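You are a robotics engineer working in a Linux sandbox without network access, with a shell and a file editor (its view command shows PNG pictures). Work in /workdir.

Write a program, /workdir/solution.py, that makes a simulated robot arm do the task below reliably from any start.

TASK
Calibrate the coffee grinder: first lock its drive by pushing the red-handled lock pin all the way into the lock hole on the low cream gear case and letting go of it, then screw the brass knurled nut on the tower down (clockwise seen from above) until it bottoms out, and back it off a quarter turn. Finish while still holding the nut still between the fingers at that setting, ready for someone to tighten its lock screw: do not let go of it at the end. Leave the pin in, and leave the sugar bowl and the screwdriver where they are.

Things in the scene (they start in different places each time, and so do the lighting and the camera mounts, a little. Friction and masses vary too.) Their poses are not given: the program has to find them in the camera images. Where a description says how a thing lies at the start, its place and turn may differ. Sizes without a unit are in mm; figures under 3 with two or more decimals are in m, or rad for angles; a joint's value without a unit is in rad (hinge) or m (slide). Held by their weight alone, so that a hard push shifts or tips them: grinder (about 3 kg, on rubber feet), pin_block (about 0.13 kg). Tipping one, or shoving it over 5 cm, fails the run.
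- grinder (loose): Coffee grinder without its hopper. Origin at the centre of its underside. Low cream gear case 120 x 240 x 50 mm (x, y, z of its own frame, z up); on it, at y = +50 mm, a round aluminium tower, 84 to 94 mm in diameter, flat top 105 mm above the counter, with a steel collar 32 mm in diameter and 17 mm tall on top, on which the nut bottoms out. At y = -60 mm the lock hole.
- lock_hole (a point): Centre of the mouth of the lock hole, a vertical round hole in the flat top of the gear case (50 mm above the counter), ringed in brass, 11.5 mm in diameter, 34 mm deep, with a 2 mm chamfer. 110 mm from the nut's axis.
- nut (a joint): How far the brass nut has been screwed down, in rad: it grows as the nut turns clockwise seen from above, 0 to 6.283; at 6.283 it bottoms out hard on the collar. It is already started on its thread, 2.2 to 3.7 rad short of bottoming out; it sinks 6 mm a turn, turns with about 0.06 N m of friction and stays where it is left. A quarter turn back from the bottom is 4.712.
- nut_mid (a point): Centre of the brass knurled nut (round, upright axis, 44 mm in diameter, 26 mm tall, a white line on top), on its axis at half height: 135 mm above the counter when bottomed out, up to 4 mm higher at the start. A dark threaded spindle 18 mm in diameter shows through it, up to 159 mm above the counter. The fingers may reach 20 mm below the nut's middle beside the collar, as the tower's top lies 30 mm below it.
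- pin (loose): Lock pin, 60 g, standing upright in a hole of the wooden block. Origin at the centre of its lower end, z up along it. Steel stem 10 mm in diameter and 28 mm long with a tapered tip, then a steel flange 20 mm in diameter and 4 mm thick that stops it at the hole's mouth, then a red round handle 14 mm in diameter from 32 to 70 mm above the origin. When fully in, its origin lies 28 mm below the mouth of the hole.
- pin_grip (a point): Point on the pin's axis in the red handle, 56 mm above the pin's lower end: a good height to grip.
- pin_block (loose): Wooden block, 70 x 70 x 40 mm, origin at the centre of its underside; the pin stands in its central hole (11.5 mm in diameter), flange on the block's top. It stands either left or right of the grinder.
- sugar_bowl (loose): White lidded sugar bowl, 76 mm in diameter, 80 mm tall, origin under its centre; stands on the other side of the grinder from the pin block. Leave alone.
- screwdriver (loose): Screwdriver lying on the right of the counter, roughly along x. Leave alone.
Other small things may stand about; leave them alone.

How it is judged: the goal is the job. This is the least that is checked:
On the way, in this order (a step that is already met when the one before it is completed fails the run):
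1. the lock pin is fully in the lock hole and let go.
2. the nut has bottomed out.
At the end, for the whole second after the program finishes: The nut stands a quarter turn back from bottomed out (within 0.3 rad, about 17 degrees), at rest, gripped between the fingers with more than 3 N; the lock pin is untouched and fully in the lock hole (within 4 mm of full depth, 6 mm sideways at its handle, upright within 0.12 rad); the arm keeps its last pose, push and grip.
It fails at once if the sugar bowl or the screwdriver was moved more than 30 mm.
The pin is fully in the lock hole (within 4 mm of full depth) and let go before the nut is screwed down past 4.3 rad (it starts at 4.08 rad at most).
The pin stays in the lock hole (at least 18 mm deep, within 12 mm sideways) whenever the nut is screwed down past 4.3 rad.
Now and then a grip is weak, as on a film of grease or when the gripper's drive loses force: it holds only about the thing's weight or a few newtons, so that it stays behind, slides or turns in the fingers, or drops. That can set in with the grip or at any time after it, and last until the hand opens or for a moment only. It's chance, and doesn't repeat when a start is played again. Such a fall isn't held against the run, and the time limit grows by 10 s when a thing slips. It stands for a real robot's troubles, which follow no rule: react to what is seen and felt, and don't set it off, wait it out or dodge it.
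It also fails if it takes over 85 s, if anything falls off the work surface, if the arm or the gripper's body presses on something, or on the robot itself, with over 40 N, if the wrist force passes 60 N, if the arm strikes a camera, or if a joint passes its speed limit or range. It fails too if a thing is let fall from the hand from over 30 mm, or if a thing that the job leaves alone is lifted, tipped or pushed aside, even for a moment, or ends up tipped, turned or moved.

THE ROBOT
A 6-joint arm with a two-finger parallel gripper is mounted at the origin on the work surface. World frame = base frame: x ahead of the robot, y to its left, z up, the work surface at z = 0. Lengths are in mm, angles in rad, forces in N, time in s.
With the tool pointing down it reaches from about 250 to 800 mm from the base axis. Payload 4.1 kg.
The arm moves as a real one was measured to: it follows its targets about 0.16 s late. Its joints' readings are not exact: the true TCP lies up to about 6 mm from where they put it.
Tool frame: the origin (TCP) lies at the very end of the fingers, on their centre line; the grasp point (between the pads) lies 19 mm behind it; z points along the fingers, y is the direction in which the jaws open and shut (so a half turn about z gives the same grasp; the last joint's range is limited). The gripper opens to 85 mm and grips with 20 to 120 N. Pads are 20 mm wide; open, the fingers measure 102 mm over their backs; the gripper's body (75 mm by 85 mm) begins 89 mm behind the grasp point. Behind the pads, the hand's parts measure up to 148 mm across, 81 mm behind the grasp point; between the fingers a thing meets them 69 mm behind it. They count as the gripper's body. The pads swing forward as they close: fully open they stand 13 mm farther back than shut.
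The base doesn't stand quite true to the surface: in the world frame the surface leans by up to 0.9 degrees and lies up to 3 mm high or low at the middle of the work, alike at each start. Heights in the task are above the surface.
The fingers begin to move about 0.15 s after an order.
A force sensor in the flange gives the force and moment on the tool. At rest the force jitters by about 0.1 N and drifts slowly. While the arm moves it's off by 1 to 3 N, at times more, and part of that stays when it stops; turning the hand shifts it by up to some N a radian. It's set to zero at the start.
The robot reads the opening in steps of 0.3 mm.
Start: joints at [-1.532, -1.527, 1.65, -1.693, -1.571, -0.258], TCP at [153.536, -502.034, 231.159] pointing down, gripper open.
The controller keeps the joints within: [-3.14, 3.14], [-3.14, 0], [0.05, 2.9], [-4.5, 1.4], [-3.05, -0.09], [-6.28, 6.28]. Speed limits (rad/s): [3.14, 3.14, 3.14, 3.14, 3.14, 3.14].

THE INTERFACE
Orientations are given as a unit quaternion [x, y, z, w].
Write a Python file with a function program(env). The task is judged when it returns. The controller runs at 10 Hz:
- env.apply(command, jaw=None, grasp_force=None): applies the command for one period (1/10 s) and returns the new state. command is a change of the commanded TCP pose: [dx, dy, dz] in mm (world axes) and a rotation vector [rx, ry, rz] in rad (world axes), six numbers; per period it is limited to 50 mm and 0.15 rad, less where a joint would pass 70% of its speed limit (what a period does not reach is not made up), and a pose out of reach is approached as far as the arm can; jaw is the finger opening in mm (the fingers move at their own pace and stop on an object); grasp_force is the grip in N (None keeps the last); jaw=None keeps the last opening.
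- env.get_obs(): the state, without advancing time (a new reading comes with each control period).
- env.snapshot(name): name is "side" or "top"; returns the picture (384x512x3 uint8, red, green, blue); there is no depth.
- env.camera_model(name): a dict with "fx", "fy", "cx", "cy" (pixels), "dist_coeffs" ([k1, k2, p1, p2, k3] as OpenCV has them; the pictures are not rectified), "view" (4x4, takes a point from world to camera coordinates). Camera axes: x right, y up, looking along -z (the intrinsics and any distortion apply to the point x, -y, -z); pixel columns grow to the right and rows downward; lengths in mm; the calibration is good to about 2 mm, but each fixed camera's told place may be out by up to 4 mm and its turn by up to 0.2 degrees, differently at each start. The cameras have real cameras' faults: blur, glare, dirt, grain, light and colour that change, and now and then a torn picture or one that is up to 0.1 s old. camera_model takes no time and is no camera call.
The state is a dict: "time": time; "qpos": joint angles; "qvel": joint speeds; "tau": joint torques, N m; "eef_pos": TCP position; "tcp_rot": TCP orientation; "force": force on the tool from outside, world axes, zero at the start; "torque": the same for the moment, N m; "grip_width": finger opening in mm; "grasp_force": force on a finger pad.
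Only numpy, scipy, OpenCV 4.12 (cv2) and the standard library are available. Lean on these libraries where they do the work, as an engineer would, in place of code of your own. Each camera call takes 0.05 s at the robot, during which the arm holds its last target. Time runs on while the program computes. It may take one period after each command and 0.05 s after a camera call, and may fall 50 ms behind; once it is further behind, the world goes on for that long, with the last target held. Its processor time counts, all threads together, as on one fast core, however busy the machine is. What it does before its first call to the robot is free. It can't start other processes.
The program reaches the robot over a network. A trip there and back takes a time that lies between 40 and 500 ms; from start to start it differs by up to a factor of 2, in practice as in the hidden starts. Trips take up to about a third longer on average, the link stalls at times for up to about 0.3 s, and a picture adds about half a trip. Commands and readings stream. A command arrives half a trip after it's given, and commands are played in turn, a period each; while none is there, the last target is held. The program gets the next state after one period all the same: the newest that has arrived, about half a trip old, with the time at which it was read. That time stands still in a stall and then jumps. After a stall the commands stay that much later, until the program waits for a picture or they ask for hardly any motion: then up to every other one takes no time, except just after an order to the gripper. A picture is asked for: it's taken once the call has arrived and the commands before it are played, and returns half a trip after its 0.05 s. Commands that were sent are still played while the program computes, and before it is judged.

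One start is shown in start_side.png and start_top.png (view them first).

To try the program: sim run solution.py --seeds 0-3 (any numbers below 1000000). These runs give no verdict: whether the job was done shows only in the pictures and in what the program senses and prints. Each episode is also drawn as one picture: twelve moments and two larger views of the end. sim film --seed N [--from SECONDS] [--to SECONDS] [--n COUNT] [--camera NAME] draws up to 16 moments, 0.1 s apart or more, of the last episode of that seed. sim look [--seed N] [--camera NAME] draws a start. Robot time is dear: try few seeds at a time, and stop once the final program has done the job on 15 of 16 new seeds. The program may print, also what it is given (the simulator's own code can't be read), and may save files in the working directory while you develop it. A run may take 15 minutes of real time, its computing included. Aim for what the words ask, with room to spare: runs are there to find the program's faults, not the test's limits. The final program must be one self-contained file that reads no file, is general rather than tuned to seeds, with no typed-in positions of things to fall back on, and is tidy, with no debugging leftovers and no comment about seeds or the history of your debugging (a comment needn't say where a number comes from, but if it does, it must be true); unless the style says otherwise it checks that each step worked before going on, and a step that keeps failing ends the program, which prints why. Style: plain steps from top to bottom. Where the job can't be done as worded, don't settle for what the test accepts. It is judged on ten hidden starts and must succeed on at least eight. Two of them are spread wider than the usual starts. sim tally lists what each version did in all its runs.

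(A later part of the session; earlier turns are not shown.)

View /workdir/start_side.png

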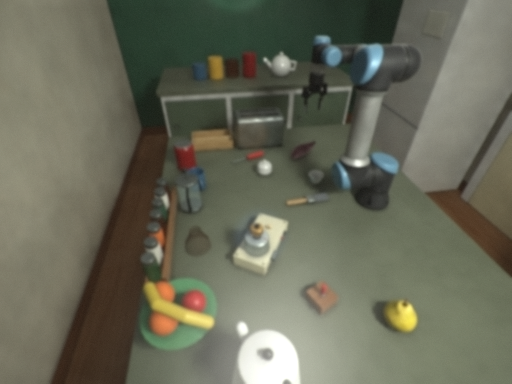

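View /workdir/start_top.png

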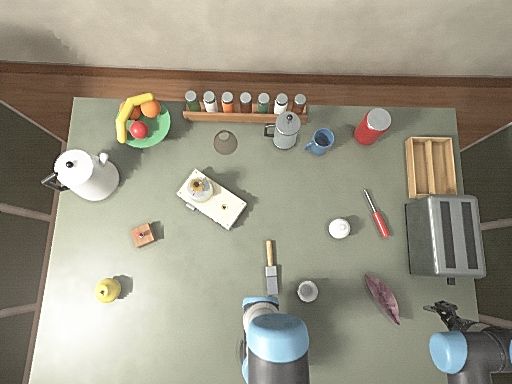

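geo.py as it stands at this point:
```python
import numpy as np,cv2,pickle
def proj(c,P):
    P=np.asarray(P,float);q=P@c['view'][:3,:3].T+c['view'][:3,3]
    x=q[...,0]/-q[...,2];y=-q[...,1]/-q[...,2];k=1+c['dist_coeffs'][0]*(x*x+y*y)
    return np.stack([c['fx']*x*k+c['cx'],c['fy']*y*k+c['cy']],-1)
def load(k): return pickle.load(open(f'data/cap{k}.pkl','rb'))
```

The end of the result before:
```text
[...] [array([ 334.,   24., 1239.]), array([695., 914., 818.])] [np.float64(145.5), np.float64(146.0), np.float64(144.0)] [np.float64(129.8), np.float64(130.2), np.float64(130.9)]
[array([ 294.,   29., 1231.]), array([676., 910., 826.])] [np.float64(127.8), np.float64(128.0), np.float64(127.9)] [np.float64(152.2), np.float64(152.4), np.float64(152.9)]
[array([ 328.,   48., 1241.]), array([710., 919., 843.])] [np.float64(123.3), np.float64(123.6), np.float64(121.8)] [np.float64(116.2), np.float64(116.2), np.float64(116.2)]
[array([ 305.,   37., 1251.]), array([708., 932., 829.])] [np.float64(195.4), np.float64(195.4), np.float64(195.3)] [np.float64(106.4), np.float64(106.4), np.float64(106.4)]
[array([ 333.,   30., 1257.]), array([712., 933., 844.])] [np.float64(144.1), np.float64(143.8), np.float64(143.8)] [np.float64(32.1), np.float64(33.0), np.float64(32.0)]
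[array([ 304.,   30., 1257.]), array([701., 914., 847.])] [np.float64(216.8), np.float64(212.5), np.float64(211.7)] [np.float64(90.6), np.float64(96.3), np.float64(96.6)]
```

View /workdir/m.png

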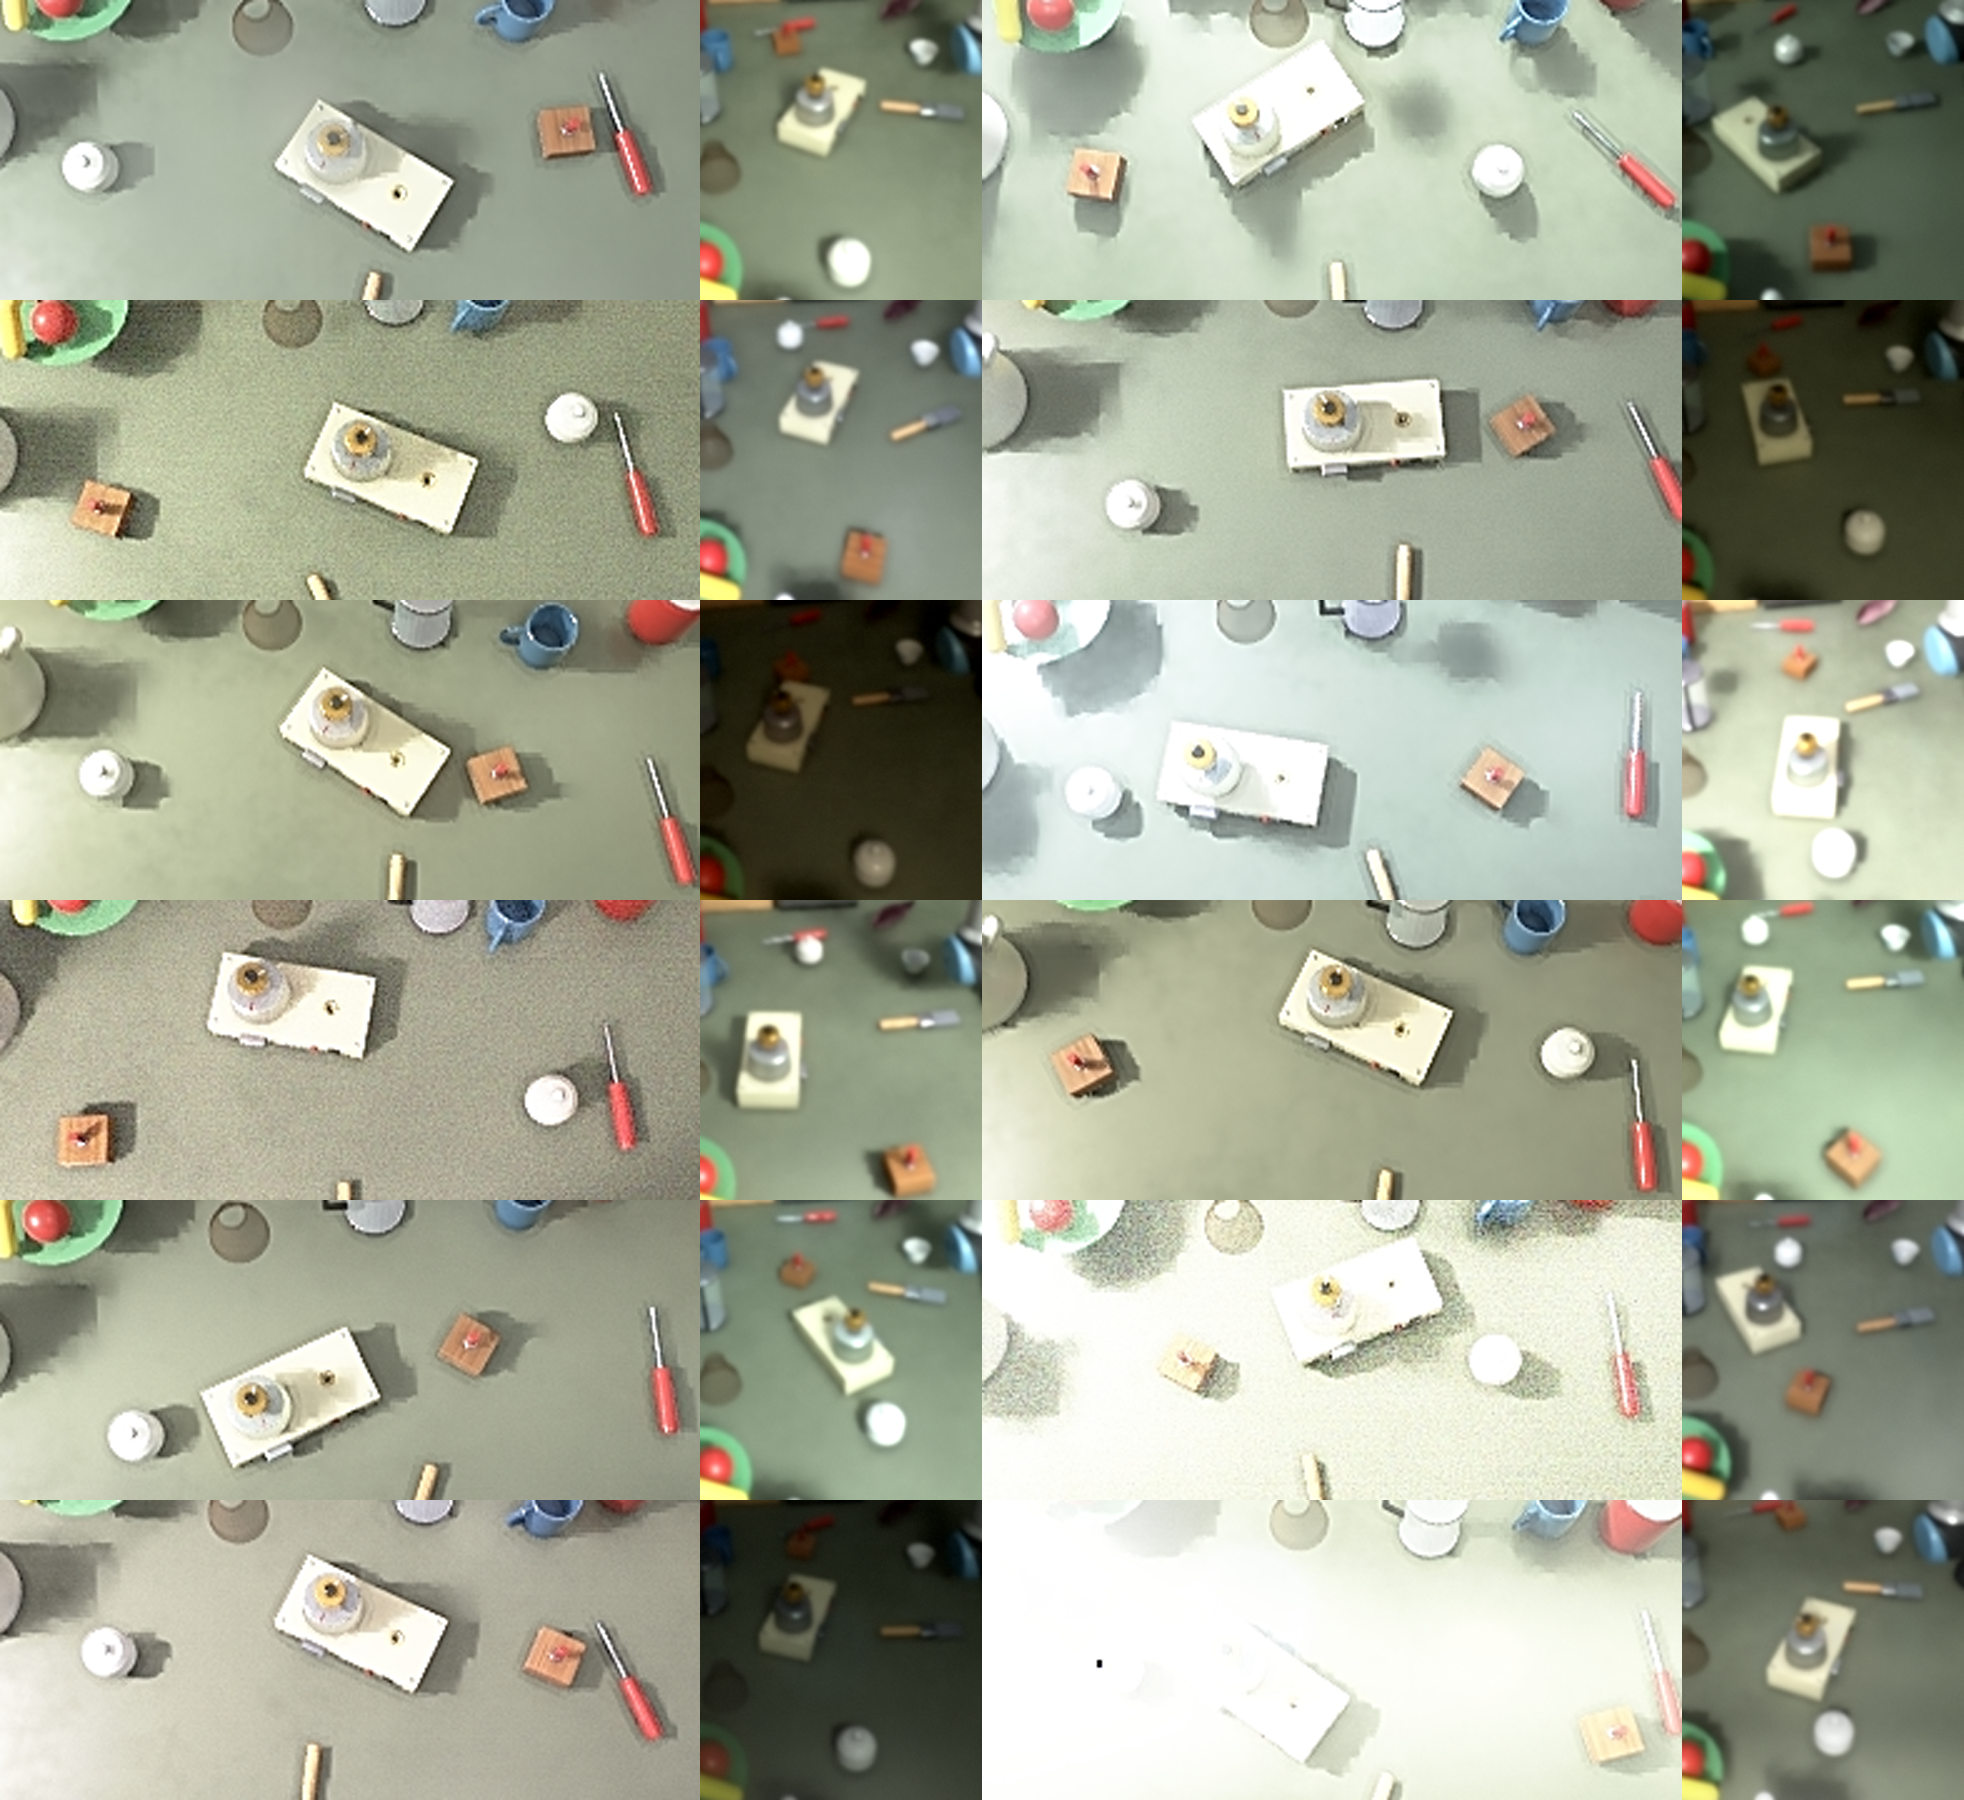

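```bash
cd /workdir; python3 -c "
from geo import *
rows=[]
for k in (0,2,7,8):
    d=load(k)
    t=np.mean(d['top'],0).astype('uint8')[160:250,200:360];s=np.mean(d['side'],0).astype('uint8')[160:250,205:305]
    rows.append(np.hstack([cv2.resize(t,None,fx=5,fy=5,interpolation=cv2.INTER_CUBIC),cv2.resize(s,None,fx=5,fy=5,interpolation=cv2.INTER_CUBIC)]))
cv2.imwrite('m.png',np.vstack(rows)[...,::-1])
rows=[]
for k in range(12):
    d=load(k);r=[]
    X,Y=np.meshgrid(np.arange(900,200,-5.),np.arange(700,-700,-5.),indexing='ij')
    for n in('top','side'):
        uv=proj(d['cam'][n],np.stack([X,Y,X*0+40],-1)).astype('f')
        im=cv2.remap(np.median(d[n],0).astype('f'),uv[...,0],uv[...,1],1)
        l=np.log(im+6);f=np.stack([l[...,0]-l[...,1],l[...,1]-l[...,2],l[...,1]],-1);f-=np.median(f,(0,1))
        r+= [np.clip(128+f[...,i]*s,0,255) for i,s in((0,200),(1,200),(2,120))]
    rows.append(np.hstack(r))
cv2.imwrite('m2.png',np.vstack(rows))
"
```

View /workdir/m.png

View /workdir/m2.png

```text
[ WARN:0@1.558] global loadsave.cpp:1063 imwrite_ Unsupported depth image for selected encoder is fallbacked to CV_8U.
```

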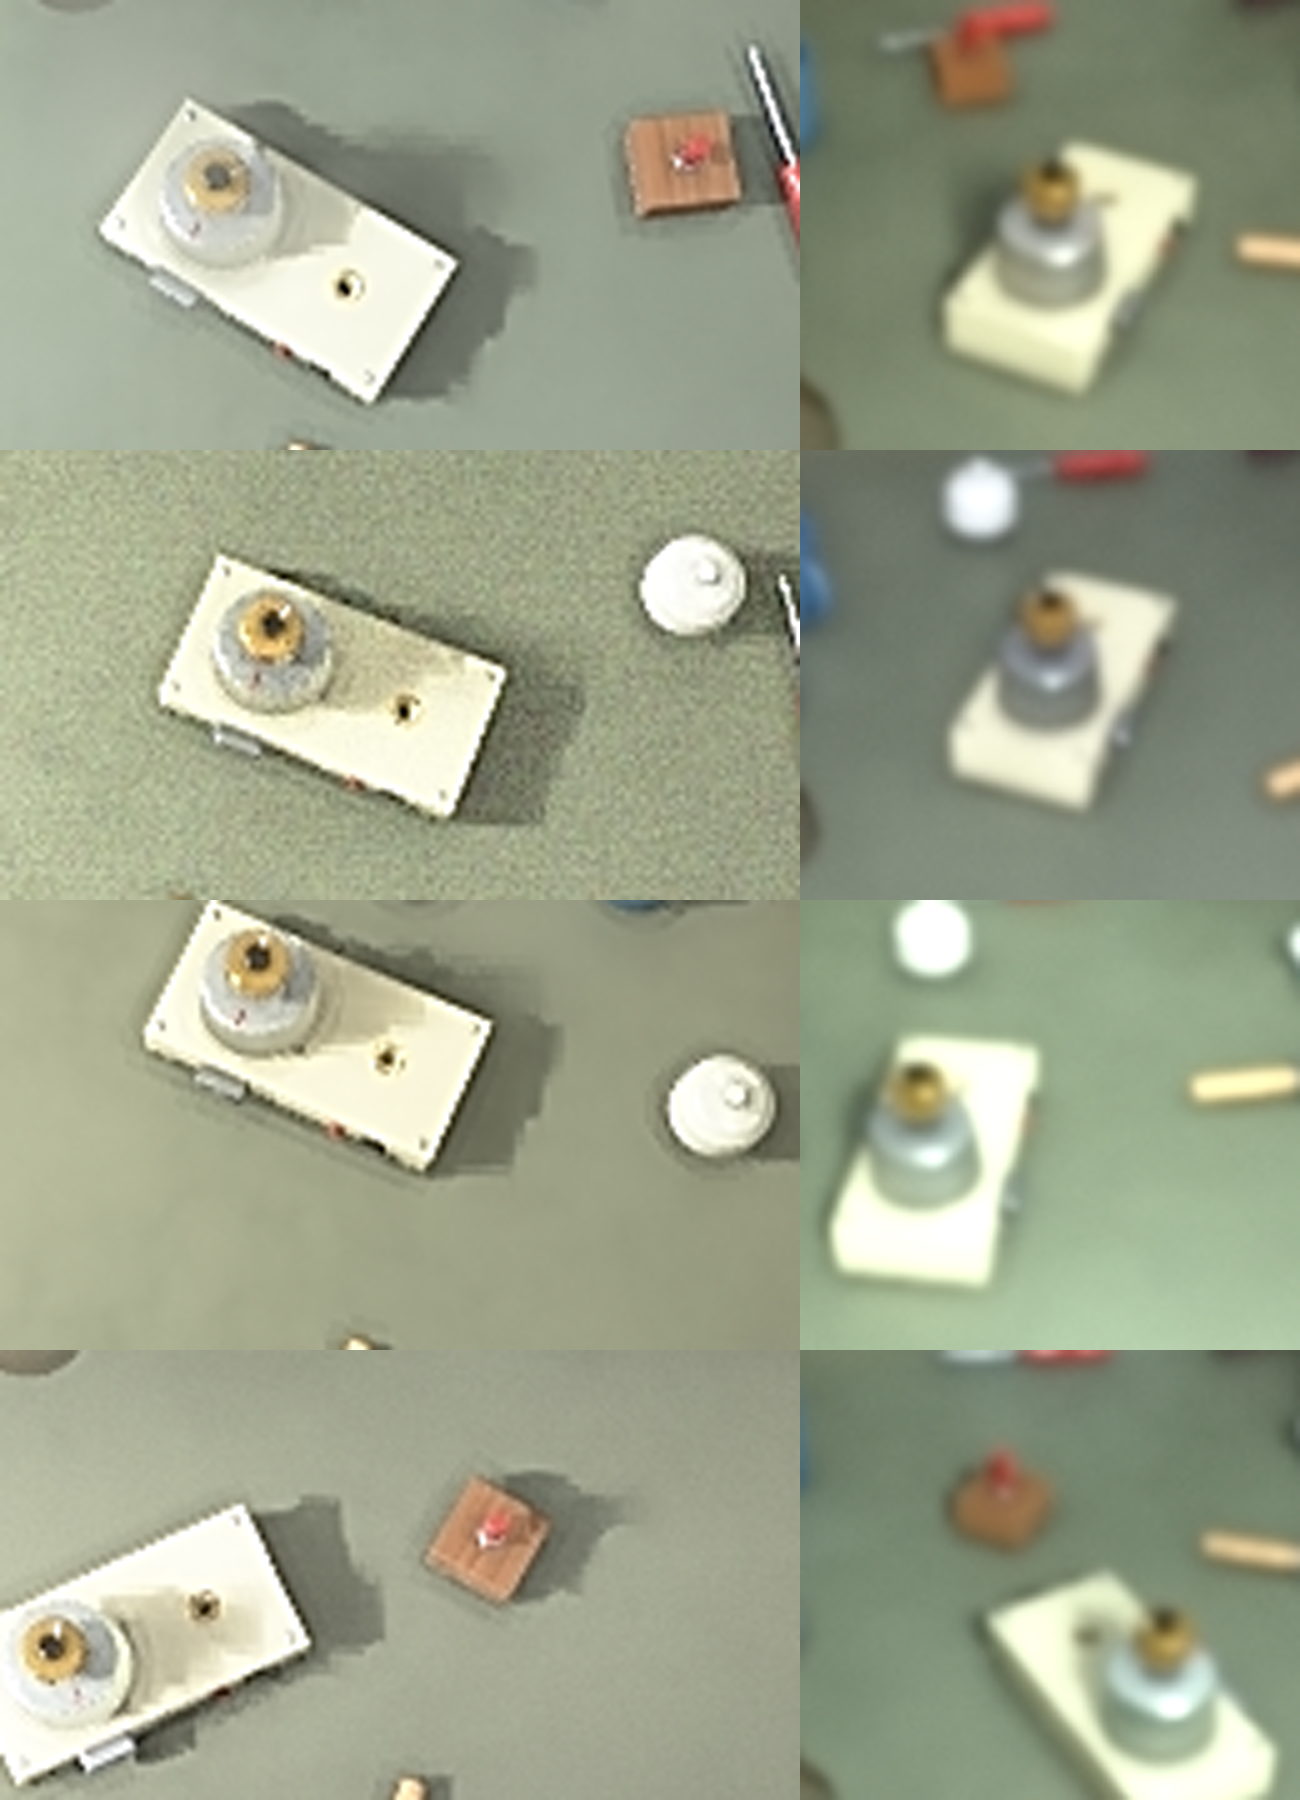

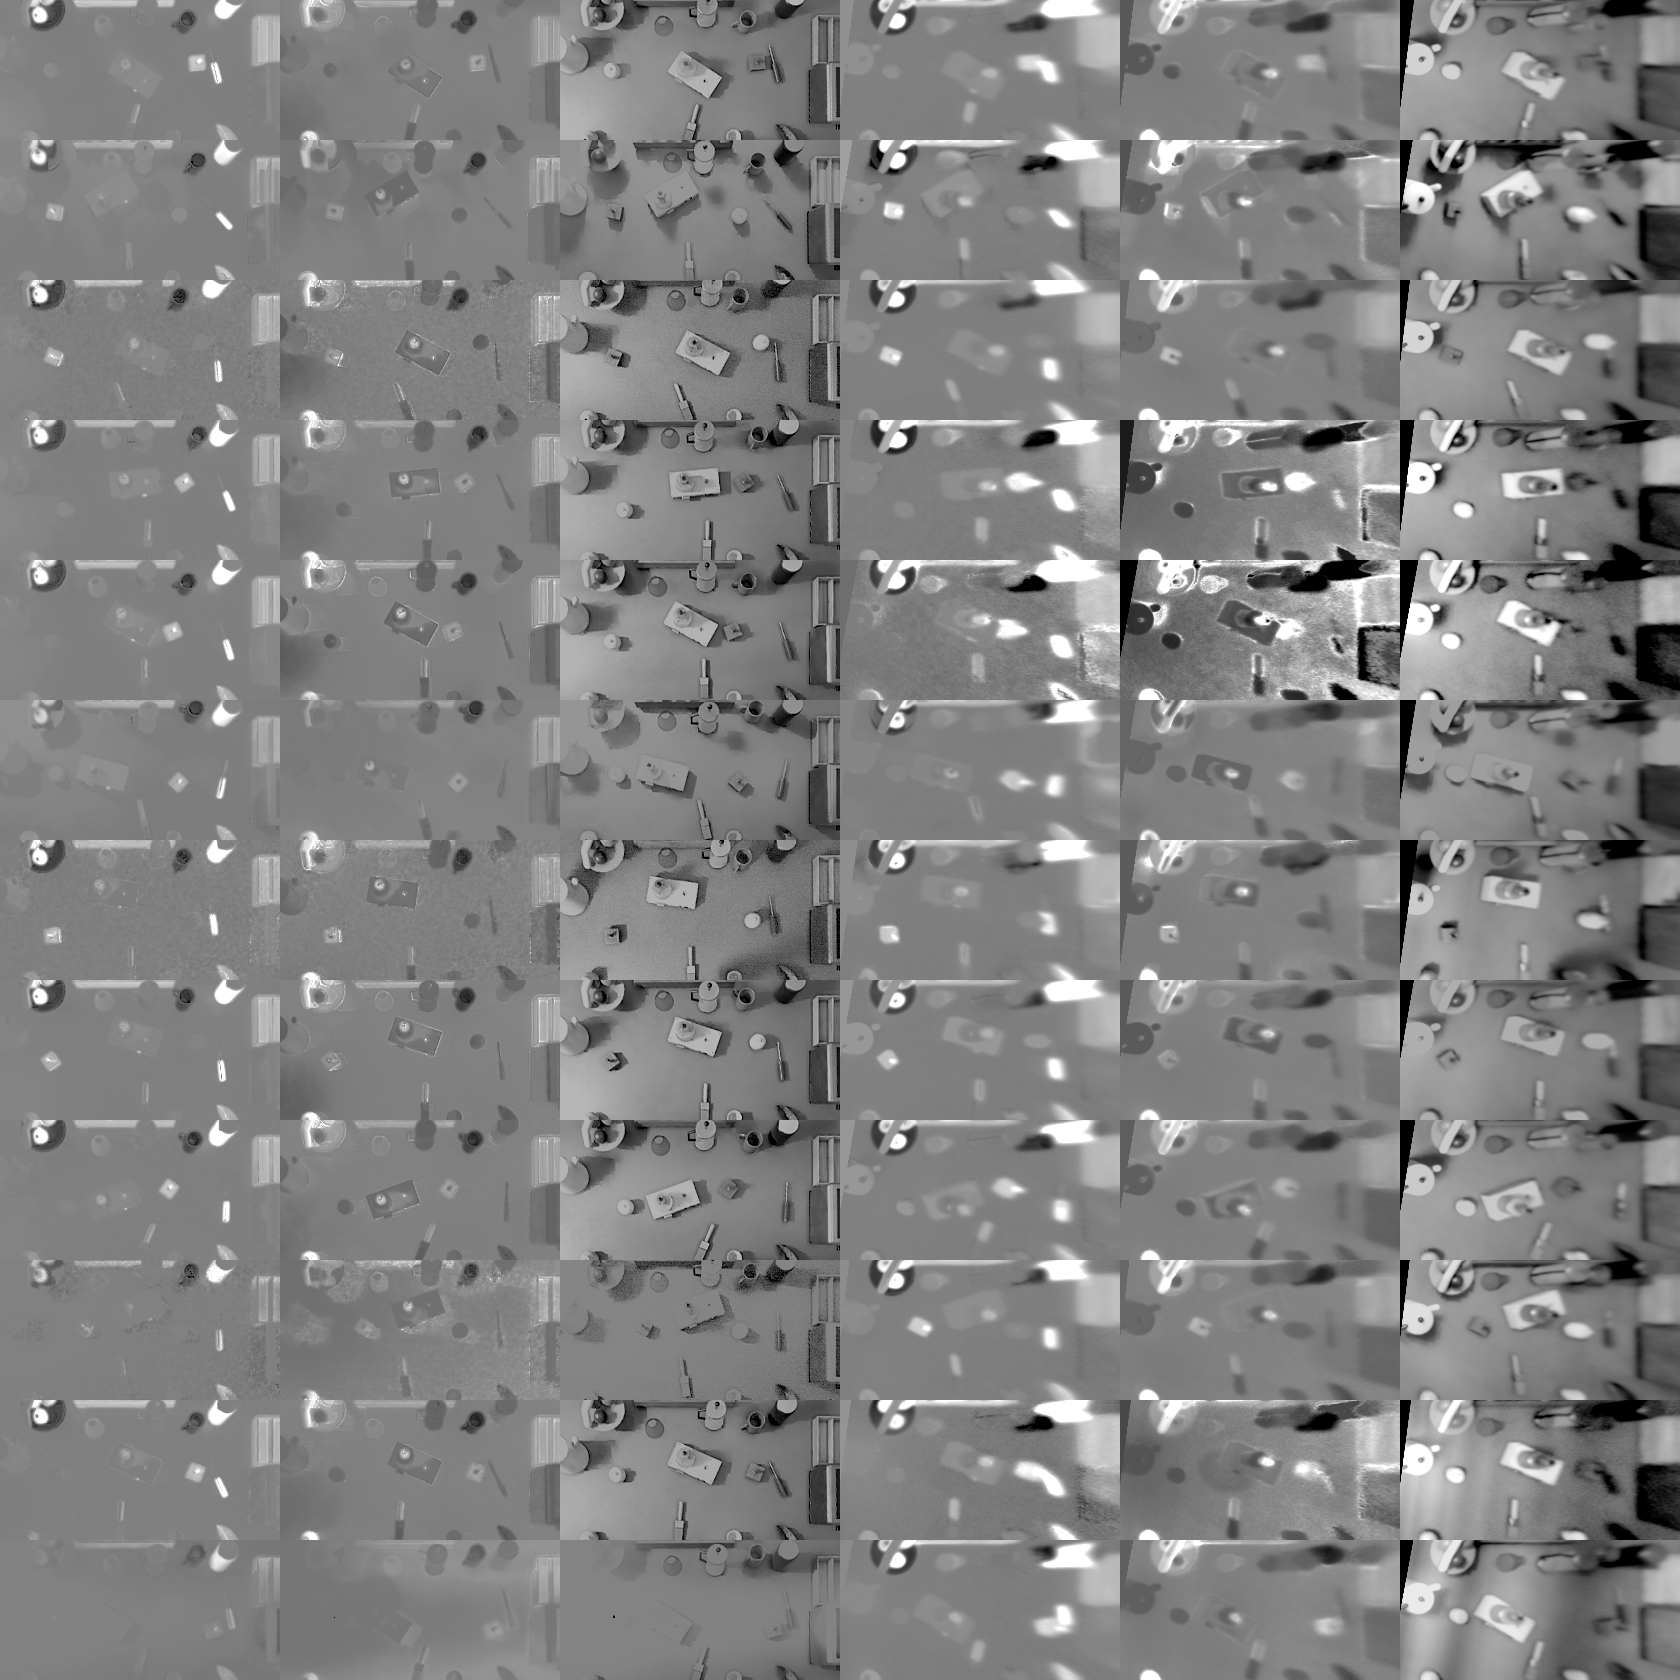

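```bash
cd /workdir; cat > vis.py <<'E'
import cv2
import numpy as np

# ---------------------------------------------------------------- shapes
# A shape is a list of convex parts: (painting layer, corner points, look).
# The look is (brightness, redness) against the counter.


def disc(radius, z, y=0.0):
    a = np.linspace(0, 2 * np.pi, 20, endpoint=False)
    return np.c_[radius * np.cos(a), y + radius * np.sin(a), np.full(20, z)]


def cylinder(radius, z0, z1, y=0.0):
    return np.r_[disc(radius, z0, y), disc(radius, z1, y)]


def box(half_x, half_y, z0, z1, side_look, top_look):
    corners = [(half_x, half_y), (-half_x, half_y), (-half_x, -half_y), (half_x, -half_y)]
    sides = [(0, np.array([(*c, z) for c in (corners[i - 1], corners[i]) for z in (z0, z1)], float), side_look)
             for i in range(4)]
    return sides + [(1, np.array([(*c, z1) for c in corners], float), top_look)]


GRINDER = box(60, 120, 3, 50, (0.6, 0), (1, 0)) + [
    (2, disc(10, 50, -60), (0.7, 0)),
    (3, disc(6, 50, -60), (-0.3, 0)),
    (4, cylinder(47, 50, 78, 50), (0.3, 0)),
    (5, cylinder(42, 78, 105, 50), (0.3, 0)),
    (6, disc(42, 105, 50), (0.4, 0)),
    (7, cylinder(22, 124, 150, 50), (0, 0)),
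    (8, cylinder(9, 150, 159, 50), (-0.5, 0))]
BLOCK = box(35, 35, 0, 40, (0, 0.9), (0, 1)) + [
    (2, cylinder(10, 40, 44), (0, 0.3)),
    (3, cylinder(7, 44, 82), (0, 1.8))]


def turned(points, yaw):
    """The points turned about the vertical."""
    c, s = np.cos(yaw), np.sin(yaw)
    return np.asarray(points, float) @ np.array([[c, s, 0], [-s, c, 0], [0, 0, 1]])


def placed(points, pose):
    """Points of a thing's own frame in the world, for its pose (x, y, yaw)."""
    return turned(points, pose[2]) + [pose[0], pose[1], 0]


# ---------------------------------------------------------------- vision
BLUR = {"top": 0.6, "side": 1.4}        # pixels
CELL = 5.0                              # mm, of the maps that are searched


class View:
    """A camera and the median of a few of its pictures."""

    def __init__(self, env, name, count):
        self.name = name
        self.model = env.camera_model(name)
        self.eye = np.linalg.inv(self.model["view"])[:3, 3]
        self.picture = np.median([env.snapshot(name) for _ in range(count)], axis=0).astype(np.float32)
        log = np.log(self.picture + 10)
        self.features = np.dstack([log.mean(axis=2), log[..., 0] - log[..., 1]])

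    def project(self, points):
        m = self.model
        p = points @ m["view"][:3, :3].T + m["view"][:3, 3]
        x, y = p[..., 0] / -p[..., 2], p[..., 1] / p[..., 2]
        k1, k2, p1, p2, k3 = m["dist_coeffs"]
        r2 = x * x + y * y
        radial = 1 + r2 * (k1 + r2 * (k2 + r2 * k3))
        u = x * radial + 2 * p1 * x * y + p2 * (r2 + 2 * x * x)
        v = y * radial + 2 * p2 * x * y + p1 * (r2 + 2 * y * y)
        return np.stack([m["fx"] * u + m["cx"], m["fy"] * v + m["cy"]], axis=-1)

    def plane_pixels(self, centre, half_size, z):
        """Pixel of each cell of a level map at height z; rows run along x, columns along y."""
        xs, ys = (c + CELL * np.arange(-round(h / CELL), round(h / CELL) + 1) for c, h in zip(centre, half_size))
        x, y = np.meshgrid(xs, ys, indexing="ij")
        return self.project(np.dstack([x, y, np.full_like(x, z)])).astype(np.float32)

    def window(self, shape, pose, margin):
        """First pixel and size (columns, rows) of the picture's part that shows the shape."""
        pixels = self.project(placed(np.vstack([part[1] for part in shape]), pose))
        first = np.floor(pixels.min(axis=0) - margin).astype(int)
        return first, np.ceil(pixels.max(axis=0) + margin).astype(int) - first

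    def render(self, shape, pose, first, size, fine=4):
        """How much of each pixel of the window each part covers: rows x columns x parts."""
        parts = [placed(part[1], pose) for part in shape]
        order = sorted(range(len(shape)),
                       key=lambda i: (shape[i][0], (parts[i].mean(axis=0) - [*pose[:2], 0]) @ (self.eye - [*pose[:2], 0])))
        labels = np.full((size[1] * fine, size[0] * fine), 255, np.uint8)
        for i in order:
            pixels = (self.project(parts[i]) - first + 0.5) * fine - 0.5
            cv2.fillConvexPoly(labels, cv2.convexHull(np.round(pixels * 16).astype(np.int32)), i, shift=4)
        cover = np.dstack([cv2.resize(cv2.compare(labels, i, cv2.CMP_EQ), tuple(size), interpolation=cv2.INTER_AREA)
                           for i in range(len(shape))])
        return cv2.GaussianBlur(cover.astype(np.float32) / 255, (0, 0), BLUR[self.name]).reshape(cover.shape)


def search(views, shape, channel, z, radius, centre, half_size, yaws, floor):
    """The pose about `centre` at which the shape's look correlates best with all views, and that correlation.

    Contrast below `floor` counts for little."""
    looks = np.float32([part[2][channel] for part in shape])
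    scores = 0
    for view in views:
        pixels = view.plane_pixels(centre, np.add(half_size, radius), z)
        seen = cv2.remap(view.features[..., channel], pixels, None, cv2.INTER_LINEAR, borderMode=cv2.BORDER_REPLICATE)
        pixels = view.plane_pixels(centre, (radius, radius), z)
        per_yaw = []
        for yaw in yaws:
            first, size = view.window(shape, (*centre, yaw), 5)
            cover = view.render(shape, (*centre, yaw), first, size, fine=2)
            template, inside = (cv2.remap(image, pixels - np.float32(first), None, cv2.INTER_LINEAR)
                                for image in (cover @ looks, cover.sum(axis=2)))
            mask = cv2.dilate(np.float32(inside > 0.5), cv2.getStructuringElement(cv2.MORPH_ELLIPSE, (9, 9)))
            mask /= mask.sum()
            template -= (template * mask).sum()
            template *= mask / np.sqrt((template ** 2 * mask).sum())
            mean, square, match = (cv2.matchTemplate(a, b, cv2.TM_CCORR)
                                   for a, b in ((seen, mask), (seen ** 2, mask), (seen, template)))
            per_yaw.append(match / np.sqrt(np.maximum(square - mean ** 2, 0) + floor ** 2))
        scores = scores + np.array(per_yaw) / len(views)
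    k, i, j = np.unravel_index(scores.argmax(), scores.shape)
    offset = CELL * (np.array([i, j]) - np.array(scores.shape[1:]) // 2)
    return np.array([*(centre + offset), yaws[k]]), scores.max()


def refine(view, shape, pose):
    """Fits the shape, each part in a colour of its own, to one picture. Returns the pose and its covariance."""
    pose = np.array(pose, float)
    first, size = view.window(shape, pose, 8)
    seen = cv2.getRectSubPix(view.picture, tuple(size), tuple(first + (size - 1) / 2))
    near = cv2.dilate(np.uint8(view.render(shape, pose, first, size).sum(axis=2) > 0.5), np.ones((9, 9))) > 0
    rows, columns = np.nonzero(near)
    counter = np.c_[np.ones(len(rows)), rows / size[1] - 0.5, columns / size[0] - 0.5]
    seen = seen[near]
    weight = np.ones(len(rows))
    steps = np.diag([1.0, 1.0, 0.015])
    for _ in range(10):
        cover = view.render(shape, pose, first, size)[near]
        basis = np.c_[cover, counter * (1 - cover.sum(axis=1, keepdims=True))]
        weighted = basis.T * weight
        colours = np.linalg.solve(weighted @ basis + 1e-3 * np.eye(basis.shape[1]), weighted @ seen)
        error = seen - basis @ colours
        squares = (error ** 2).mean(axis=1)
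        noise = np.median(squares) + 1.0
        weight = 1 / (1 + squares / (6 * noise))
        contrast = colours[:len(shape)] - colours[len(shape)]
        slopes = np.array([(view.render(shape, pose + d, first, size)[near] - cover) @ contrast / d.sum() for d in steps])
        normal = np.einsum("inc,jnc,n->ij", slopes, slopes, weight) + np.diag([1e-3, 1e-3, 1.0])
        change = np.linalg.solve(normal, np.einsum("inc,nc,n->i", slopes, error, weight))
        pose += np.clip(1.5 * change, -4 * steps.diagonal(), 4 * steps.diagonal())
    return pose, np.linalg.inv(normal) * noise
E
cat > tv.py <<'E'
import sys,time,glob
from geo import *
from vis import *
np.set_printoptions(precision=2,suppress=True,linewidth=200)
cv2.setNumThreads(1)
class E:
    def __init__(s,d): s.d=d;s.i=0
    def camera_model(s,n): return s.d['cam'][n]
    def snapshot(s,n): s.i+=1;return s.d[n][s.i%len(s.d[n])]
tiles=[]
for k in range(12):
    e=E(load(k));t=time.time()
    V=[View(e,n,3) for n in('top','side')]
    g,s=search(V,GRINDER,0,50,180,(550,50),(250,400),np.radians(np.arange(0,360,15)),0.03)
    g,s2=search(V,GRINDER,0,50,180,g[:2],(30,30),g[2]+np.radians(np.r_[-15:16:5,165:196:5]),0.03)
    t1=time.time()
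    b,sb=search(V,BLOCK,1,40,100,(550,50),(250,550),np.radians(np.arange(0,90,15)),0.05)
    b,sb2=search(V,BLOCK,1,40,100,b[:2],(20,20),np.radians(np.arange(0,90,10)),0.05)
    t2=time.time()
    G=[refine(v,GRINDER,g) for v in V];B=[refine(v,BLOCK,b) for v in V]
    D=[1,1,57.3]
    print(k,g*D,round(s,2),round(s2,2),b*D,round(sb,2),round(sb2,2),np.diff([t,t1,t2,time.time()]))
    for (p,c),(q,e) in zip(G,B): print('   ',p*D,np.sqrt(c.diagonal())*D,q*D,np.sqrt(e.diagonal())*D,q[:2]-p[:2])
    row=[]
    for v,(p,_),(q,_) in zip(V,G,B):
        for sh,po,h in((GRINDER,p,45),(BLOCK,q,20)):
            c=v.project(placed([0,0,50.],po)).round().astype(int)-h;f=240/(2*h)
            im=cv2.resize(np.uint8(np.clip(v.picture*(1 if v.name=='top' else 110/v.picture.mean()),0,255))[c[1]:c[1]+2*h,c[0]:c[0]+2*h],(240,240),interpolation=cv2.INTER_CUBIC)
            for part in sh[4:]: cv2.polylines(im,[cv2.convexHull(np.int32(((v.project(placed(part[1],po))-c+.5)*f-.5)*16))],True,(0,0,255),1,cv2.LINE_AA,4)
            row.append(im)
    tiles.append(np.hstack(row))
cv2.imwrite('m.png',np.vstack([np.hstack(tiles[i*2:i*2+2]) for i in range(6)])[...,::-1])
E
python3 tv.py
```

View /workdir/m.png

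```text
0 [530.    30.   325.02] 0.79 0.8 [ 590. -285.    0.] 0.73 0.78 [0.83 0.18 0.82]
    [527.05  28.51 326.06] [0.04 0.04 0.03] [ 590.15 -287.09    5.36] [0.05 0.12 0.1 ] [  63.1 -315.6]
    [524.73  25.75 328.02] [0.06 0.07 0.05] [ 586.53 -284.98    2.28] [0.12 0.31 0.11] [  61.8  -310.73]
1 [635. 145.  30.] 0.67 0.66 [545.   430.    80.01] 0.8 0.88 [0.6  0.12 0.75]
    [631.35 144.21  30.43] [0.03 0.03 0.02] [543.35 431.73  79.41] [0.06 0.07 0.1 ] [-87.99 287.53]
    [631.25 137.87  30.85] [0.04 0.04 0.03] [545.53 426.44  81.38] [0.08 0.05 0.09] [-85.72 288.57]
2 [540.   -10.   330.02] 0.79 0.79 [520.   435.    70.01] 0.8 0.9 [0.54 0.11 0.61]
    [535.8  -11.31 331.22] [0.05 0.06 0.04] [518.03 436.16  68.65] [0.11 0.08 0.18] [-17.77 447.46]
    [539.39  -6.8  331.95] [0.03 0.04 0.02] [521.04 441.5   68.96] [0.09 0.11 0.26] [-18.34 448.3 ]
3 [585.  30.   5.] 0.65 0.74 [ 590. -225.   30.] 0.86 0.91 [0.49 0.13 0.63]
    [586.24  28.34   5.63] [0.04 0.07 0.04] [ 590.87 -222.38   33.32] [0.13 0.18 0.06] [   4.63 -250.73]
    [586.62  27.98   5.57] [0.03 0.04 0.02] [ 592.39 -212.53   30.37] [0.16 0.35 0.42] [   5.77 -240.51]
4 [585.    50.   330.02] 0.77 0.77 [ 550. -165.   30.] 0.84 0.88 [0.52 0.17 0.73]
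    [579.27  46.51 330.13] [0.04 0.05 0.04] [ 547.81 -163.92   22.14] [0.11 0.13 0.17] [ -31.46 -210.44]
    [586.17  50.72 331.49] [0.04 0.05 0.03] [ 555.54 -157.74   17.36] [0.17 0.3  0.38] [ -30.63 -208.45]
5 [540.   190.   345.03] 0.52 0.57 [ 495. -190.   50.] 0.87 0.9 [0.51 0.18 0.92]
    [539.28 190.43 345.38] [0.03 0.03 0.03] [ 492.73 -190.61   49.  ] [0.08 0.09 0.07] [ -46.55 -381.05]
    [540.75 192.6  346.  ] [0.08 0.1  0.07] [ 495.84 -187.39   49.06] [0.12 0.11 0.19] [ -44.91 -379.99]
6 [640.   140.   350.03] 0.63 0.79 [425. 445.   0.] 0.77 0.89 [0.8  0.17 0.87]
    [640.73 138.64 351.34] [0.04 0.04 0.03] [423.06 442.95   3.27] [0.1  0.07 0.1 ] [-217.67  304.31]
    [643.84 143.01 351.02] [0.04 0.05 0.02] [429.16 443.98   7.23] [0.06 0.12 0.13] [-214.67  300.97]
7 [620.    30.   340.03] 0.66 0.79 [500. 455.  40.] 0.81 0.88 [0.72 0.17 0.91]
    [617.84  28.36 340.64] [0.05 0.06 0.04] [498.79 451.9   35.38] [0.07 0.07 0.14] [-119.05  423.54]
    [624.35  30.64 341.39] [0.06 0.08 0.04] [500.9  456.88  33.02] [0.05 0.07 0.11] [-123.45  426.24]
8 [505. 135.  20.] 0.6 0.66 [ 560. -145.   50.] 0.9 0.91 [0.7  0.16 0.93]
    [502.99 136.63  19.63] [0.04 0.06 0.02] [ 562.96 -145.84   55.85] [0.17 0.19 0.3 ] [  59.97 -282.48]
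    [503.99 133.81  19.74] [0.03 0.04 0.02] [ 562.68 -144.7    44.85] [0.21 0.24 0.52] [  58.7  -278.51]
9 [655.  20.  20.] 0.67 0.71 [565. 285.  60.] 0.64 0.67 [0.7  0.16 0.87]
    [658.38  11.99  19.7 ] [0.05 0.05 0.04] [567.4  281.54  60.92] [0.06 0.05 0.1 ] [-90.99 269.55]
    [653.35  21.47  18.53] [0.04 0.05 0.03] [565.98 291.11  62.57] [0.08 0.13 0.15] [-87.37 269.64]
10 [585.    30.   335.02] 0.7 0.78 [ 545.   -275.     70.01] 0.8 0.83 [0.69 0.16 0.86]
    [583.96  28.98 334.84] [0.04 0.05 0.04] [ 540.85 -277.85   67.6 ] [0.1  0.12 0.17] [ -43.11 -306.84]
    [586.68  34.19 336.32] [0.05 0.06 0.03] [ 544.21 -260.72   65.67] [0.22 0.48 0.73] [ -42.47 -294.9 ]
11 [505.   175.   325.02] 0.53 0.58 [ 795. -395.    0.] 0.59 0.58 [0.67 0.16 0.89]
    [502.12 176.58 327.03] [0.07 0.08 0.05] [ 794.82 -391.53    1.92] [0.22 0.19 0.31] [ 292.7  -568.11]
    [508.9  173.33 326.96] [0.04 0.06 0.03] [ 819.48 -399.54   -9.62] [0.32 0.44 0.4 ] [ 310.58 -572.87]
```

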